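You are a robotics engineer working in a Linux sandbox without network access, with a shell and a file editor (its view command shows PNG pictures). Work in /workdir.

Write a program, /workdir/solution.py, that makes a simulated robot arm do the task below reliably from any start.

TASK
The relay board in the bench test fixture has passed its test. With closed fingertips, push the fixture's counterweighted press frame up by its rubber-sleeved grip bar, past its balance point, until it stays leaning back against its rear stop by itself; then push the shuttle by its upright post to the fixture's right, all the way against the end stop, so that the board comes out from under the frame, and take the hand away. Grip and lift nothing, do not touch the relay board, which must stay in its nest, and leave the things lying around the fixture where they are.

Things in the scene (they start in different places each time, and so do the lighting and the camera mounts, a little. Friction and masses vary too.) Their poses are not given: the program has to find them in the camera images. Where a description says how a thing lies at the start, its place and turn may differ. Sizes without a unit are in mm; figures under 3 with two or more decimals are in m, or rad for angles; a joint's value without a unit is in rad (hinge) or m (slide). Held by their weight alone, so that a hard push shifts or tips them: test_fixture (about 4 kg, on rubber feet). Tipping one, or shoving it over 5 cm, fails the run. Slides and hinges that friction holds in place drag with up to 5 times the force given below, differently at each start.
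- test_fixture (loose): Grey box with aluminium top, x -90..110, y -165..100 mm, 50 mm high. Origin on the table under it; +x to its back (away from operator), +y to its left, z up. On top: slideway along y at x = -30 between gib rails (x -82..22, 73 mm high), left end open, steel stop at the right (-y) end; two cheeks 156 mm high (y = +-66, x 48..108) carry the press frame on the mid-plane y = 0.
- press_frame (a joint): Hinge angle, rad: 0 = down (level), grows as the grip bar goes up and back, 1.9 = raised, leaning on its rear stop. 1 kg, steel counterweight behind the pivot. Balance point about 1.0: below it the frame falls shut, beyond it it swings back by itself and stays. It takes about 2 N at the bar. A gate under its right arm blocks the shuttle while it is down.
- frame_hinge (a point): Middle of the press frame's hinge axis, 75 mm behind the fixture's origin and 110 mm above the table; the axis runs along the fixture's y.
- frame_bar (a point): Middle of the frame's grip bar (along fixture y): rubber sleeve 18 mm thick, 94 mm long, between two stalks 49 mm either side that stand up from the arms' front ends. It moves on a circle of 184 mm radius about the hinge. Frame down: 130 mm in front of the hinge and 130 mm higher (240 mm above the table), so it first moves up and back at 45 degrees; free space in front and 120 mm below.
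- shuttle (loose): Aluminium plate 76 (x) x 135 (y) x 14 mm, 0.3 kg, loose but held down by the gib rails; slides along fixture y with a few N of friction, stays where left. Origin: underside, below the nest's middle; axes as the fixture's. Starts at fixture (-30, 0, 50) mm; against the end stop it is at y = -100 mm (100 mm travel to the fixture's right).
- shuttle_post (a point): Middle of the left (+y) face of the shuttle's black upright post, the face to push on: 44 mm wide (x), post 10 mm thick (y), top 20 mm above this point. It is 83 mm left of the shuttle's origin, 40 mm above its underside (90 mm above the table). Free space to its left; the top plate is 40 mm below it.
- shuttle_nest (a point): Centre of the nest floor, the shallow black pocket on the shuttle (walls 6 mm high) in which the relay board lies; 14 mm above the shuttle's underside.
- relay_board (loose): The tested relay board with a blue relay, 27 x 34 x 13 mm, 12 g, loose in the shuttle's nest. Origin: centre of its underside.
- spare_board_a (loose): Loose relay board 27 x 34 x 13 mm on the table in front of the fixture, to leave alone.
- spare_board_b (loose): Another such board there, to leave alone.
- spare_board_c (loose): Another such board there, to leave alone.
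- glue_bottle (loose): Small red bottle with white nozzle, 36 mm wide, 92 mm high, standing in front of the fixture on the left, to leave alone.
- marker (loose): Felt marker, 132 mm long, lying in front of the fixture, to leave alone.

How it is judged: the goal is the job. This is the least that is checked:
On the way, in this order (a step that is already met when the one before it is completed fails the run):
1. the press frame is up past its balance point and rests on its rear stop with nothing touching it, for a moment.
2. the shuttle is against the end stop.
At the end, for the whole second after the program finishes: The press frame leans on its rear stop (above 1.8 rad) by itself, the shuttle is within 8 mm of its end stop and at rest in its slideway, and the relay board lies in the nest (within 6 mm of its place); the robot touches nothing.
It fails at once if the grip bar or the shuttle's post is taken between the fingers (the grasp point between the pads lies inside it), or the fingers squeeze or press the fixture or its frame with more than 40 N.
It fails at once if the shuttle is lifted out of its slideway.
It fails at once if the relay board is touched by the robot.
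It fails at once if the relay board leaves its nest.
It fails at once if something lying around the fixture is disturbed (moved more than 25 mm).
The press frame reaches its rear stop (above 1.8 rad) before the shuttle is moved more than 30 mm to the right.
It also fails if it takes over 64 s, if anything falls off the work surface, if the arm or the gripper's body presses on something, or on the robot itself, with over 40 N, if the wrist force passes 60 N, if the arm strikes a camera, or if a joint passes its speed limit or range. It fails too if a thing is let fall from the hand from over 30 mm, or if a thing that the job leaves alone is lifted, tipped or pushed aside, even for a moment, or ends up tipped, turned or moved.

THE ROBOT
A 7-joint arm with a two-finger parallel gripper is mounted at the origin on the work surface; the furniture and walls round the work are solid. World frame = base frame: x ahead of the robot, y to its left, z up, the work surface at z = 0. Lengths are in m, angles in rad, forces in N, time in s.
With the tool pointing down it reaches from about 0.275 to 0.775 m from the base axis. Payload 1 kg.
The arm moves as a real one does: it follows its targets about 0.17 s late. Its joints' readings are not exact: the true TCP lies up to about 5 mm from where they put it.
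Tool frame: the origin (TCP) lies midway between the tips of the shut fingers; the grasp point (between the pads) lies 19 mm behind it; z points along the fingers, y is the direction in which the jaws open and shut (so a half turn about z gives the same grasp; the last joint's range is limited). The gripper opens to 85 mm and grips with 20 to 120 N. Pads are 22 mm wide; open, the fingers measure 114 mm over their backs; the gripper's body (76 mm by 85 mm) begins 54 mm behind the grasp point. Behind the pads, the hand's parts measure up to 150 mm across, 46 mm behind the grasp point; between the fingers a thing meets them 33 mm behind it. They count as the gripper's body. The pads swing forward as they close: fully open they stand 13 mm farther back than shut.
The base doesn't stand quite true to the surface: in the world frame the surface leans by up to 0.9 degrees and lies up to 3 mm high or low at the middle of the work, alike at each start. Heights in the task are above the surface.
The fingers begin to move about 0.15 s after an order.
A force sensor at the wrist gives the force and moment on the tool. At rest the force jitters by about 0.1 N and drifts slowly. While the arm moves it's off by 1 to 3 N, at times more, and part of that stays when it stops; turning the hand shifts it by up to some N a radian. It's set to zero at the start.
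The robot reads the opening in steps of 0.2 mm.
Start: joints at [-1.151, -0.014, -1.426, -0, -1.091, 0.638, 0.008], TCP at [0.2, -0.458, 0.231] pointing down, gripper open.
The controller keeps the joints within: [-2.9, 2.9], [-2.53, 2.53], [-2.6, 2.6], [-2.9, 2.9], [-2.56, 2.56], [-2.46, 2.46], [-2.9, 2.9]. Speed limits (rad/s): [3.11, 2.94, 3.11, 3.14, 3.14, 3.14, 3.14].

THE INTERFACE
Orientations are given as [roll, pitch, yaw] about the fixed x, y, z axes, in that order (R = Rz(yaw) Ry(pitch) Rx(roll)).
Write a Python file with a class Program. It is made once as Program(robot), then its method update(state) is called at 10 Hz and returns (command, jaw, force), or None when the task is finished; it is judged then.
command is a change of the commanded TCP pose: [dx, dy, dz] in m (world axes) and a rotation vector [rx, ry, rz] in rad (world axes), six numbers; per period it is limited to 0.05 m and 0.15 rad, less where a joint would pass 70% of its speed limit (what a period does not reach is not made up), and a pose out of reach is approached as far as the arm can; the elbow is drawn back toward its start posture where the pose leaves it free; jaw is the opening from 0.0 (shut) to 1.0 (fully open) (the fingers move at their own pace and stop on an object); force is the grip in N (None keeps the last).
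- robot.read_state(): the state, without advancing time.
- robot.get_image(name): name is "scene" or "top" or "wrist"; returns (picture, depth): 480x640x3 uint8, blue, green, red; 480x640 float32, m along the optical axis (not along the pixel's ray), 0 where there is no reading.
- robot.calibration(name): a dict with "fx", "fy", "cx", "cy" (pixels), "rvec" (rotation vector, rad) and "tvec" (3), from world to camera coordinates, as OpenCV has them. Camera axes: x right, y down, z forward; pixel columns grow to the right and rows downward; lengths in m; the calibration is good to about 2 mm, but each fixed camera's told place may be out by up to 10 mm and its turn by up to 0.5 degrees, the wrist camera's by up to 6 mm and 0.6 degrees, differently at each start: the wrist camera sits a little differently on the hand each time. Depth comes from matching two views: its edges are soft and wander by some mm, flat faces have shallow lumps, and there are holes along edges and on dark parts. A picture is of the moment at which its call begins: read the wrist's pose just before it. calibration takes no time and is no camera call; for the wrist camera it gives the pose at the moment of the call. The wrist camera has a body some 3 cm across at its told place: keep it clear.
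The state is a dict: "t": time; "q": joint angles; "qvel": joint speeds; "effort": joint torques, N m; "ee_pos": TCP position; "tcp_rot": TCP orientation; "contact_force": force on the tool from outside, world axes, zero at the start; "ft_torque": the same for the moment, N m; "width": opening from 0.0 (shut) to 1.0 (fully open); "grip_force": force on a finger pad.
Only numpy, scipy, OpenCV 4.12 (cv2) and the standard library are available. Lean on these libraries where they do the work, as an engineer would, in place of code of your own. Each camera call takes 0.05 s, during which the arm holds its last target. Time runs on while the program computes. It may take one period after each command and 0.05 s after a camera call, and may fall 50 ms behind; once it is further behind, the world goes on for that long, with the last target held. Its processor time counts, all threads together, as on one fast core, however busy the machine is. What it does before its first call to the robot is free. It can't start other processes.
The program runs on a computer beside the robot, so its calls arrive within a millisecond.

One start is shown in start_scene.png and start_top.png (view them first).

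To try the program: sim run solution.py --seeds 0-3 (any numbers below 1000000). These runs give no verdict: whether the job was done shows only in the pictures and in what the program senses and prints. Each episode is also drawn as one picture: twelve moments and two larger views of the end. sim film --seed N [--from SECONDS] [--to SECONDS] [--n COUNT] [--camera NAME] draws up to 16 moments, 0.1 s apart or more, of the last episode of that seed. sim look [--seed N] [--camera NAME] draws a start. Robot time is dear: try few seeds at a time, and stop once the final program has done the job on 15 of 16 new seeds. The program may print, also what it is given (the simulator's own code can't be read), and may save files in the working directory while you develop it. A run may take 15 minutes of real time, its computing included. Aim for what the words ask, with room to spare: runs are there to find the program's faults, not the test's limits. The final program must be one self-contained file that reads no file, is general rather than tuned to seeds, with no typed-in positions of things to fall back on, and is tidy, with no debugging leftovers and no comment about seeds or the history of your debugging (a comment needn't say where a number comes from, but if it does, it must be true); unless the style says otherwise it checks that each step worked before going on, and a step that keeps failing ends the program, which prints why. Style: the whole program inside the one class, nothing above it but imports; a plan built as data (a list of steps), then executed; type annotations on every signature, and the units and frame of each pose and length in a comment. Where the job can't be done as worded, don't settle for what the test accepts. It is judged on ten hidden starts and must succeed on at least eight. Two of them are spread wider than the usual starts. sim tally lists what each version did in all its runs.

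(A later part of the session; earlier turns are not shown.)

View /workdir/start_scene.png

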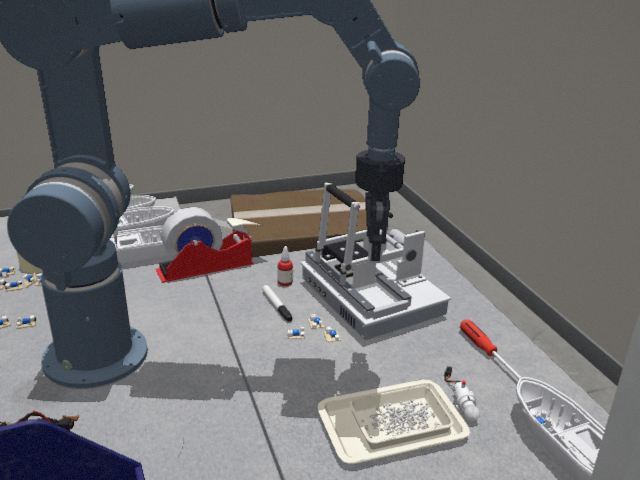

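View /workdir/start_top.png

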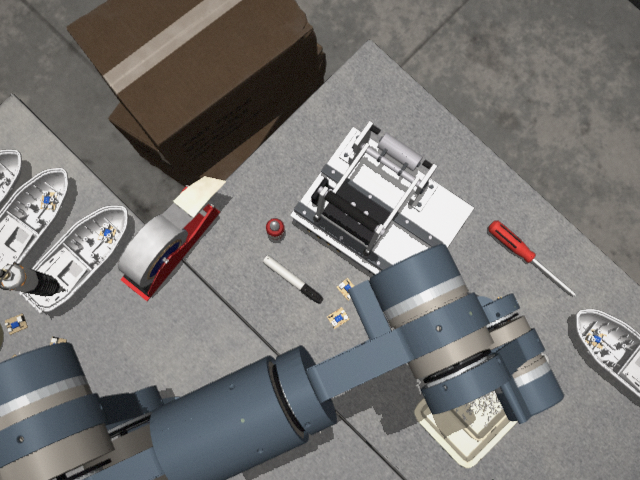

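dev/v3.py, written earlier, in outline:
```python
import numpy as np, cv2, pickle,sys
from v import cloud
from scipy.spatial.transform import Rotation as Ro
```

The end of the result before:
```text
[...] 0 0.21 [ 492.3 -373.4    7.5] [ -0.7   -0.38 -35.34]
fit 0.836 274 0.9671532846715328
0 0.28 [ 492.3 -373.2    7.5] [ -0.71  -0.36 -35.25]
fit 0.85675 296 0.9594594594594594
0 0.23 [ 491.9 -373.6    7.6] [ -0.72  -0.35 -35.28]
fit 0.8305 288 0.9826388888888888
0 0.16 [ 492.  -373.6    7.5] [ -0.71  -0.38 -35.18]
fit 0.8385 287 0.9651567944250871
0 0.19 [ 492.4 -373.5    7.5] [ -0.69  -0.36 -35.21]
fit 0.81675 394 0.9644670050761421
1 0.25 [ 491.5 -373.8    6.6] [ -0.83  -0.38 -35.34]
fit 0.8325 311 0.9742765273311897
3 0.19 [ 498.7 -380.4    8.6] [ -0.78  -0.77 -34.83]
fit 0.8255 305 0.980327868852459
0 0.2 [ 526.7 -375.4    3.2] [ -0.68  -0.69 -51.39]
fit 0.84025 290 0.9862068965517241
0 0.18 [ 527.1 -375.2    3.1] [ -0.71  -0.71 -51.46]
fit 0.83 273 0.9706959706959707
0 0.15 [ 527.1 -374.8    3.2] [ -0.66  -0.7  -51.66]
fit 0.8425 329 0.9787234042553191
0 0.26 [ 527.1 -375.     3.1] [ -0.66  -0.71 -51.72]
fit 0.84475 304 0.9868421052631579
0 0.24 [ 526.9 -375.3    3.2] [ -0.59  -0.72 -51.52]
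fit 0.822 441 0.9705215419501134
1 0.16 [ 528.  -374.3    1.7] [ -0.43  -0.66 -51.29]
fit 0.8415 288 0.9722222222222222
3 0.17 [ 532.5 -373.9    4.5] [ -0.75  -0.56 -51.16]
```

```bash
cd /workdir; cat > dev/hook.py <<'E'

import pickle
_P=Program
class _R:
    def __init__(s,r,p): s.r=r;s.p=p
    def read_state(s): return s.r.read_state()
    def calibration(s,n): return s.r.calibration(n)
    def get_image(s,n):
        c=s.r.calibration(n);im=s.r.get_image(n);s.p.views.append({'n':n,'state':s.p.state,n:(c,)+tuple(im),'o':s.p.origin,'ax':s.p.axes.as_rotvec()});return im
class Program(_P):
    def __init__(s,r):
        s.views=[];s.log=[];s.marks=[];super().__init__(_R(r,s))
    def build_plan(s):
        pl=super().build_plan()
        def wrap(f,n):
            def g():
                try:f()
                finally:
                    s.marks.append((n,s.state['t']))
                    print('%5.1f %-22s'%(s.state['t'],n[:22]),(s.origin*1000).round(1),s.axes.as_euler('xyz',degrees=True).round(1),'ang %.2f post %.1f'%(s.frame_angle,s.post_y*1000),s.stop_felt)
            return g
        for st in pl: st['check']=wrap(st['check'],st['name'])
        return pl
    def update(s,st):
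        c=super().update(st)
        s.log.append((st['t'],*s.hand_position(),*s.to_fixture(s.target[0]),*s.axes.inv().apply(st['contact_force']),*st['q']))
        if c is None:
            o=s.views[2]['o'] if len(s.views)>2 else s.origin
            f='/workdir/dev/r_%d_%d.pkl'%(o[0]*1000,-o[1]*1000);print(f)
            pickle.dump({'views':s.views,'log':np.array(s.log),'marks':s.marks,'o':s.origin,'ax':s.axes.as_rotvec()},open(f,'wb'))
        return c
E
cat solution.py dev/hook.py > dev/t.py; sim run dev/t.py --seeds 1
```

```text
seed 1: ran (34.6 s, 0.35 s of it while the program computed)
  peaks (forces smoothed over 0.04 s; joint_speed as a share of its limit): {'wrist_N': 8.2, 'joint_speed': 0.34}
  printed:
      1.1 find the fixture       [ 487.5 -362.5    0. ] [  0.   0. -36.] ang 0.00 post 0.0 False
      3.6 measure the fixture    [ 491.9 -373.6    7.5] [ -0.7  -0.4 -35.1] ang 0.00 post 0.0 False
     17.0 raise the press frame  [ 491.9 -373.6    7.5] [ -0.7  -0.4 -35.1] ang 1.90 post 0.0 False
     18.6 find the shuttle's pos [ 491.9 -373.6    7.5] [ -0.7  -0.4 -35.1] ang 1.90 post 80.6 False
     31.7 push the shuttle to it [ 491.9 -373.6    7.5] [ -0.7  -0.4 -35.1] ang 1.90 post -18.9 True
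     33.2 take the hand away     [ 491.9 -373.6    7.5] [ -0.7  -0.4 -35.1] ang 1.90 post -18.9 True
    Done: the frame is on its rear stop and the shuttle against its end stop.
    /workdir/dev/r_487_362.pkl
seed 1 drawn, picture: /workdir/pics/film_9_1.png
1 run
```

View /workdir/pics/film_9_1.png

```bash
cd /workdir; python3 -c "
import pickle,numpy as np
np.set_printoptions(suppress=True,linewidth=200,precision=1)
L=pickle.load(open('dev/r_487_362.pkl','rb'))['log']
for r in L:
  if (7<r[0]<14.5 and int(r[0]*10)%2) or 21<r[0]<30.3: print('%.1f'%r[0],r[1:7]*1000,r[7:10])
"; sim film --seed 1 --from 7.5 --to 13.5 --n 16 --camera wrist;  sim film --seed 1 --from 10 --to 13 --n 16 --camera scene
```

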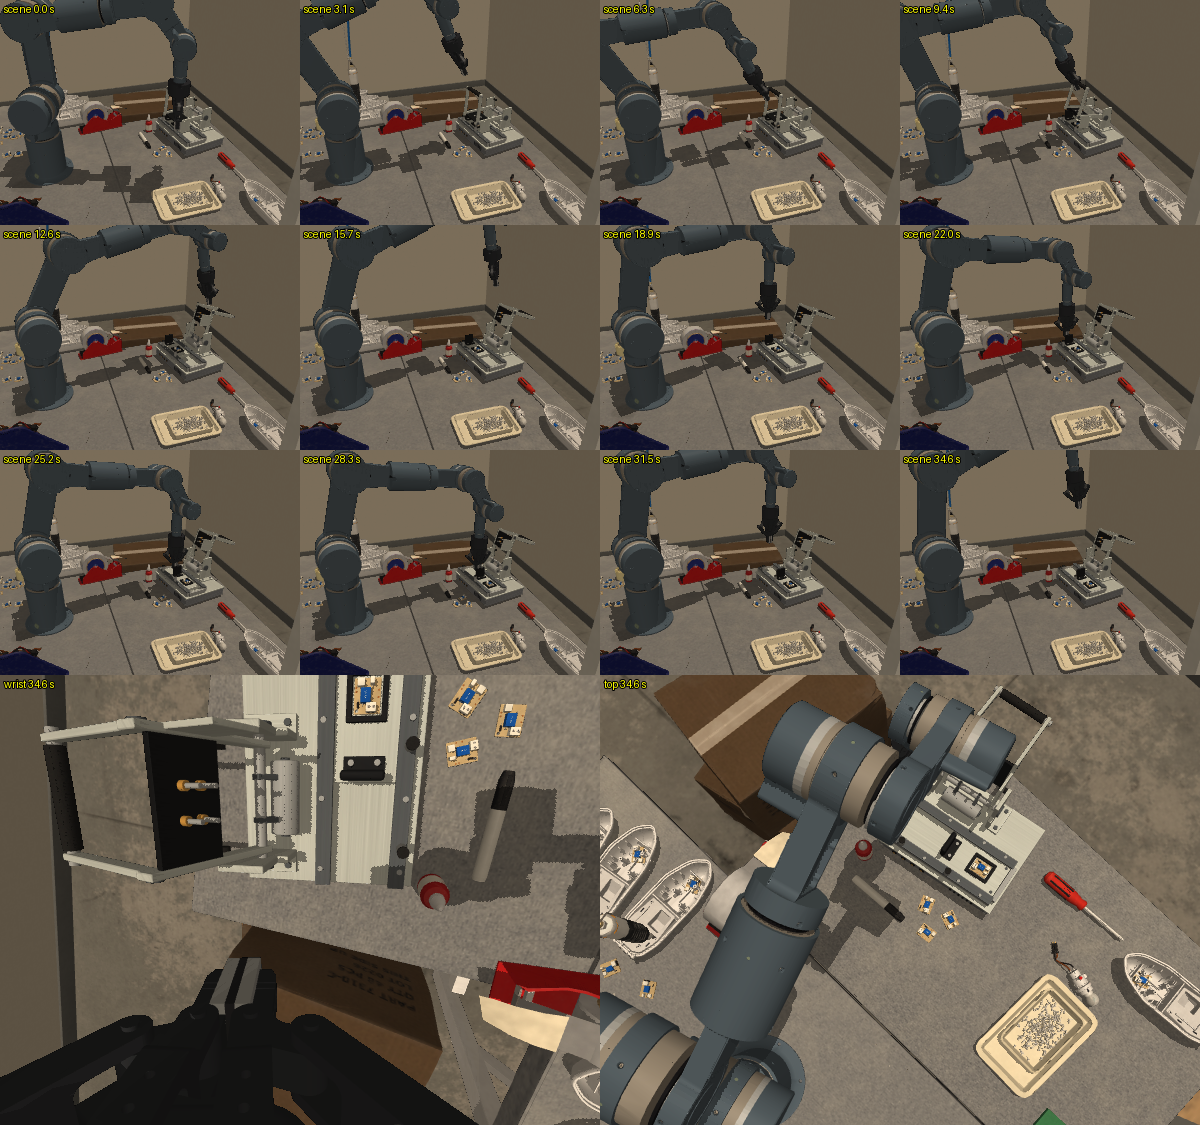

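```text
7.1 [-71.3   0.1 206.4 -65.5   0.1 211. ] [-0.8  0.6  0.5]
7.3 [-66.8  -0.1 209.3 -62.9   0.  212.6] [-0.3  0.1  0. ]
7.5 [-63.6  -0.2 211.3 -62.5   0.  212.8] [-0.6  0.5  0.8]
7.7 [-62.7  -0.2 211.9 -62.5   0.  212.8] [-0.4  0.6  0.4]
7.9 [-62.6  -0.2 212.1 -62.    0.  213.5] [-0.5  0.6  0.4]
8.1 [-62.2  -0.2 213.2 -60.2   0.  215.4] [-0.9  0.6  0.6]
8.3 [-60.6  -0.3 214.9 -57.3  -0.  218.5] [-1.   0.7  0.7]
8.5 [-58.8  -0.4 216.9 -53.1   0.  222.7] [-2.8  1.9 -0.2]
8.7 [-54.4  -0.2 221.5 -47.7  -0.  227.7] [-2.7 -0.9 -0.4]
8.9 [-49.3   0.2 226.3 -41.    0.  233.4] [-3.  -1.9 -0.4]
9.1 [-43.    0.3 231.9 -33.    0.  239.5] [-3.2 -1.   0.8]
9.3 [-35.3   0.3 238.  -23.8   0.  245.8] [-3.3  0.8  1.4]
9.5 [-26.4   0.2 244.1 -13.3  -0.  251.9] [-3.2  0.6  0.8]
9.7 [-16.3   0.2 250.3  -1.8   0.  257.7] [-2.3  1.   1.6]
9.9 [ -5.1   0.1 256.1  10.7  -0.  262.7] [-2.4  0.6  0.9]
10.1 [  7.2  -0.  261.4  23.9  -0.  266.9] [-1.3  1.3  1. ]
10.3 [ 20.2  -0.1 265.9  37.5  -0.  270. ] [-0.3  0.7  1.1]
10.5 [ 33.8  -0.1 269.4  51.3  -0.  272.1] [-1.   0.8  0.6]
10.7 [ 47.6  -0.1 271.8  65.   -0.  273. ] [-1.3  0.1  1.3]
10.9 [ 61.4  -0.1 273.1  78.3   0.  272.9] [-1.3  0.8  1.2]
11.1 [ 74.8  -0.1 273.3  90.9   0.  271.8] [-1.1  0.2  0.9]
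11.3 [ 87.7  -0.1 272.5 102.6   0.  270. ] [-1.4  0.8  0.6]
11.5 [ 99.4  -0.  270.7 113.2  -0.  267.6] [-0.5  0.3  0.1]
11.7 [110.2  -0.  268.5 122.6  -0.  264.8] [-0.7  0.3 -0.4]
11.9 [119.9  -0.  265.8 130.6  -0.  262. ] [-0.6  0.8  1.2]
12.1 [128.3  -0.  263.  137.2  -0.  259.3] [ 0.1  1.5 -0.5]
12.3 [135.3  -0.  260.3 142.4  -0.  257. ] [0.1 0.8 0.7]
12.5 [140.9  -0.  257.9 146.   -0.  255.3] [-0.6  0.5  0.9]
12.7 [145.   -0.  255.9 148.3   0.  254.1] [-0.4  0.5  1.1]
12.9 [147.6  -0.  254.6 149.    0.  253.8] [0.2 1.1 0.3]
13.1 [148.8  -0.  254.  149.    0.  253.8] [-0.2  0.7  0.3]
13.3 [149.   -0.  254.  149.1  -0.1 259.2] [-0.3  0.7  0.4]
13.5 [148.4  -0.  256.7 149.3  -0.5 292.7] [-0.6  0.5 -0.4]
13.7 [149.   -0.3 281.9 149.5  -0.9 326.3] [ 0.   0.1 -1.5]
13.9 [150.7  -0.8 317.7 149.6  -1.  331.5] [0.5 0.7 0.9]
14.1 [150.4  -1.  330.7 149.6  -1.  331.5] [-0.3  0.7  0.6]
14.3 [149.6  -0.9 330.7 149.6  -1.  331.5] [-0.2  0.7  0.3]
21.1 [-29.8 110.4  84.4 -30.  105.6  85. ] [-0.5 -0.5  0.1]
21.2 [-29.7 108.3  84.  -30.  104.1  85. ] [-0.8 -0.3 -0.5]
21.3 [-29.5 106.4  83.7 -30.  102.6  85. ] [-0.6 -0.3  0.1]
21.4 [-29.7 104.6  83.4 -30.  101.1  85. ] [-0.7 -0.9  0.3]
21.5 [-30.2 102.9  82.9 -30.   99.6  85. ] [-0.9 -0.6 -0.1]
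21.6 [-30.5 101.3  82.6 -30.   98.1  85. ] [-0.8 -0.9  0. ]
21.7 [-30.7  99.8  82.2 -30.   96.6  85. ] [-0.6 -0.5  0.2]
21.8 [-30.6  98.2  82.7 -30.   95.1  85. ] [-0.6 -0.   0.3]
21.9 [-30.3  96.8  83.6 -30.   93.6  85. ] [-0.9 -0.9  0.3]
22.0 [-30.1  95.3  84.2 -30.   92.1  85. ] [-0.7 -0.6 -0.2]
22.1 [-30.1  93.8  84.4 -30.   90.6  85. ] [-0.7 -0.1  0.1]
22.2 [-30.1  92.3  84.4 -30.   89.1  85. ] [-0.6 -0.4  0.2]
22.3 [-30.1  90.8  84.5 -30.   87.6  85. ] [-0.4 -0.3  0.2]
22.4 [-30.1  89.3  84.5 -30.   86.1  85. ] [-0.9  0.6 -0. ]
22.5 [-30.1  87.8  84.5 -30.   84.5  85. ] [-0.9 -0.   0.2]
22.6 [-30.1  86.3  84.5 -30.   82.8  85. ] [-0.9  0.6  0.2]
22.7 [-30.1  84.7  84.5 -30.   80.9  85. ] [-0.6 -0.1 -0.1]
22.8 [-30.1  83.1  84.5 -30.   78.9  85. ] [-0.9  0.2 -0.1]
22.9 [-30.1  81.6  84.5 -30.   76.6  85. ] [-0.4  0.6  0.1]
23.0 [-30.1  79.7  84.5 -30.   74.1  85. ] [-0.7  0.5  0.3]
23.1 [-30.1  77.5  84.5 -30.   71.4  85. ] [-1.2  0.4 -0.6]
23.2 [-30.1  75.1  84.5 -30.   68.4  85. ] [-0.3  0.8 -0. ]
23.3 [-30.1  72.5  84.5 -30.   65.4  85. ] [-0.7  0.6  0.5]
23.4 [-30.1  69.7  84.5 -30.   62.4  85. ] [-0.6  0.1  0.2]
23.5 [-30.1  66.7  84.5 -30.   59.4  85. ] [-0.5  0.1 -0.2]
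23.6 [-30.1  63.7  84.6 -30.   56.4  85. ] [-0.6  0.2  0.6]
23.7 [-30.1  61.   84.6 -30.   53.4  85. ] [-0.7  0.7  0.2]
23.8 [-30.1  58.   84.6 -30.   50.4  85. ] [-0.2  0.2  0.7]
23.9 [-30.1  55.   84.6 -30.   47.4  85. ] [-0.7  0.3  1.1]
24.0 [-30.1  52.   84.6 -30.   44.4  85. ] [-1.   1.4  1. ]
24.1 [-30.1  49.   84.6 -30.   41.4  85. ] [-0.9  0.1  1. ]
24.2 [-30.1  45.9  84.5 -30.   38.4  85. ] [-0.7  0.3  1.7]
24.3 [-30.1  42.9  84.5 -30.   35.4  85. ] [-0.1  0.5  1.2]
24.4 [-30.1  39.9  84.5 -30.   32.4  85. ] [-0.6  0.5  0.7]
24.5 [-30.1  36.9  84.5 -30.   29.4  85. ] [0.  0.9 0.9]
24.6 [-30.1  33.9  84.5 -30.   26.4  85. ] [-0.9  0.4  0.8]
24.7 [-30.1  30.9  84.5 -30.   23.4  85. ] [-1.   1.1  0.8]
24.8 [-30.1  27.9  84.5 -30.   20.4  85. ] [-0.7  0.8  0.7]
24.9 [-30.1  24.8  84.5 -30.   17.5  85. ] [-0.4  0.7  0.6]
25.0 [-30.1  21.8  84.5 -30.   15.   85. ] [-0.1  0.6  0.9]
25.1 [-30.1  18.9  84.5 -30.   13.   85. ] [-0.1  0.8  1.3]
25.2 [-30.2  16.2  84.5 -30.   11.3  85. ] [-0.5  0.6  1.1]
25.3 [-30.2  13.9  84.4 -30.    9.8  85. ] [-0.6  0.7  1.2]
25.4 [-30.2  12.   84.4 -30.    8.6  85. ] [-0.7  0.4  1.1]
25.5 [-30.3  10.4  84.4 -30.    7.6  85. ] [-0.6  0.4  0.6]
25.6 [-30.3   9.   84.4 -30.    6.7  85. ] [-0.6  0.5  1. ]
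25.7 [-30.3   7.9  84.4 -30.    6.   85. ] [-0.2  0.6  0.8]
25.8 [-30.4   6.9  84.4 -30.    5.4  85. ] [-0.7  0.6  1. ]
25.9 [-30.4   6.1  84.3 -30.    4.8  85. ] [-0.7  0.8  0.8]
26.0 [-30.4   5.4  84.3 -30.    4.2  85. ] [-0.7  0.6  1.1]
26.1 [-30.4   4.8  84.3 -30.    3.6  85. ] [-0.3  0.6  0.9]
26.2 [-30.4   4.1  84.3 -30.    3.   85. ] [-0.7  0.7  0.9]
26.3 [-30.5   3.5  84.3 -30.    2.4  85. ] [-0.5  0.5  0.9]
26.4 [-30.5   2.9  84.3 -30.    1.8  85. ] [-0.6  0.5  0.9]
26.5 [-30.5   2.3  84.3 -30.    1.2  85. ] [-0.5  0.5  0.5]
26.6 [-30.7   1.9  84.3 -30.    0.6  85. ] [-0.6  0.6  0.9]
26.7 [-30.7   1.4  84.3 -30.    0.   85. ] [-0.7  0.4  1.1]
26.8 [-30.7   0.8  84.2 -30.   -0.6  85. ] [-0.6  0.2  1.3]
26.9 [-30.7   0.2  84.2 -30.   -1.2  85. ] [-0.8  0.6  1.5]
27.0 [-30.8  -0.4  84.2 -30.   -1.8  85. ] [-0.5  0.5  1.2]
27.1 [-30.8  -1.1  84.2 -30.   -2.4  85. ] [-0.6  0.3  1. ]
27.2 [-30.8  -1.6  84.2 -30.   -3.   85. ] [-0.6  0.4  0.9]
27.3 [-30.6  -2.3  84.5 -30.   -3.6  85. ] [-0.7  0.1 -0.6]
27.4 [-30.3  -2.9  84.8 -30.   -4.2  85. ] [-0.8  0.4 -0.6]
27.5 [-30.1  -3.5  84.9 -30.   -4.8  85. ] [-0.8 -0.  -0.5]
27.6 [-30.1  -4.1  85.  -30.   -5.4  85. ] [-0.6  0.3 -0.6]
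27.7 [-30.   -4.7  85.1 -30.   -6.   85. ] [-0.6  0.2 -0.5]
27.8 [-30.   -5.3  85.2 -30.   -6.6  85. ] [-0.8 -0.  -0.6]
27.9 [-30.   -5.9  85.2 -30.   -7.2  85. ] [-0.6  0.2 -0.6]
28.0 [-29.9  -6.5  85.3 -30.   -7.8  85. ] [-0.6  0.2 -0.5]
28.1 [-29.9  -7.1  85.3 -30.   -8.4  85. ] [-0.5  0.5 -0.4]
28.2 [-29.9  -7.7  85.3 -30.   -9.   85. ] [-0.7  0.6  0.3]
28.3 [-29.9  -8.3  85.1 -30.   -9.6  85. ] [-0.4  0.6  0.8]
28.4 [-30.   -8.9  84.8 -30.  -10.2  85. ] [-0.3  0.5  0.9]
28.5 [-30.1  -9.5  84.7 -30.  -10.8  85. ] [-0.2  0.7  1.2]
28.6 [-30.1 -10.1  84.5 -30.  -11.4  85. ] [-0.4  0.3  1. ]
28.7 [-30.2 -10.7  84.5 -30.  -12.   85. ] [-0.5  0.3  0.7]
28.8 [-30.3 -11.3  84.4 -30.  -12.6  85. ] [-0.6  0.7  1. ]
28.9 [-30.3 -11.9  84.3 -30.  -13.2  85. ] [-0.6  0.6  0.9]
29.0 [-30.2 -12.4  84.4 -30.  -13.8  85. ] [0.6 5.1 0.1]
29.1 [-30.  -12.6  84.6 -30.  -12.4  85. ] [0.9 7.7 0.5]
29.2 [-29.9 -12.6  84.7 -30.   -8.8  85. ] [1.  7.9 0.6]
29.3 [-29.9 -12.6  84.7 -30.   -3.8  85. ] [0.9 7.8 0.5]
29.4 [-29.9 -12.3  84.7 -30.    1.2  85. ] [-0.9  1.1 -1.5]
29.5 [-29.7  -9.3  84.7 -30.    4.9  85. ] [-1.  -0.5 -0.4]
29.6 [-29.4  -3.9  84.8 -30.    6.2  85. ] [ 0.1  0.1 -0.1]
29.7 [-29.2   1.3  84.9 -30.    6.2  85. ] [-0.3  0.1 -0.3]
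29.8 [-29.1   4.4  84.9 -30.    6.2  85. ] [-0.8 -0.6 -0.2]
29.9 [-29.1   5.6  84.9 -30.    6.2  85. ] [-0.5 -0.5 -0.1]
30.0 [-29.1   5.8  84.9 -29.3   5.9  93. ] [-0.4 -0.4  0. ]
30.1 [-29.5   5.9  84.5 -29.6   6.  112.4] [-0.9 -0.7  0. ]
30.2 [-31.2   6.1  85.6 -29.9   6.2 131.9] [-0.7 -0.6 -1.4]
picture: /workdir/pics/part_0_1.png
picture: /workdir/pics/part_1_1.png
```

View /workdir/pics/part_0_1.png

View /workdir/pics/part_1_1.png

```bash
cd /workdir; cat > dev/v4.py <<'E'
import sys;sys.path.insert(0,'dev')
from v3 import *
d=pickle.load(open('dev/r_487_362.pkl','rb'));Q=[];C=[];I=[]
for v in d['views'][3:]:
    c,im,dep=v['wrist'];P=cloud(c,dep);m=dep>0.18;I.append(im)
    Q.append(Ro.from_rotvec(d['ax']).inv().apply(P[m]-d['o']));C.append(im[m])
A=plot(Q[3],C[3],0,2,(-.12,.28,0,.32),2400)
B=plot(np.vstack(Q[1:3])[abs(np.vstack(Q[1:3])[:,0]+.03)<.02],np.vstack(C[1:3])[abs(np.vstack(Q[1:3])[:,0]+.03)<.02],1,2,(-.2,.2,0,.32),2400)
cv2.imwrite('dev/a.png',np.vstack([np.hstack([A,B]),np.hstack(I[:3])]))
E
python3 dev/v4.py
```

View /workdir/dev/a.png

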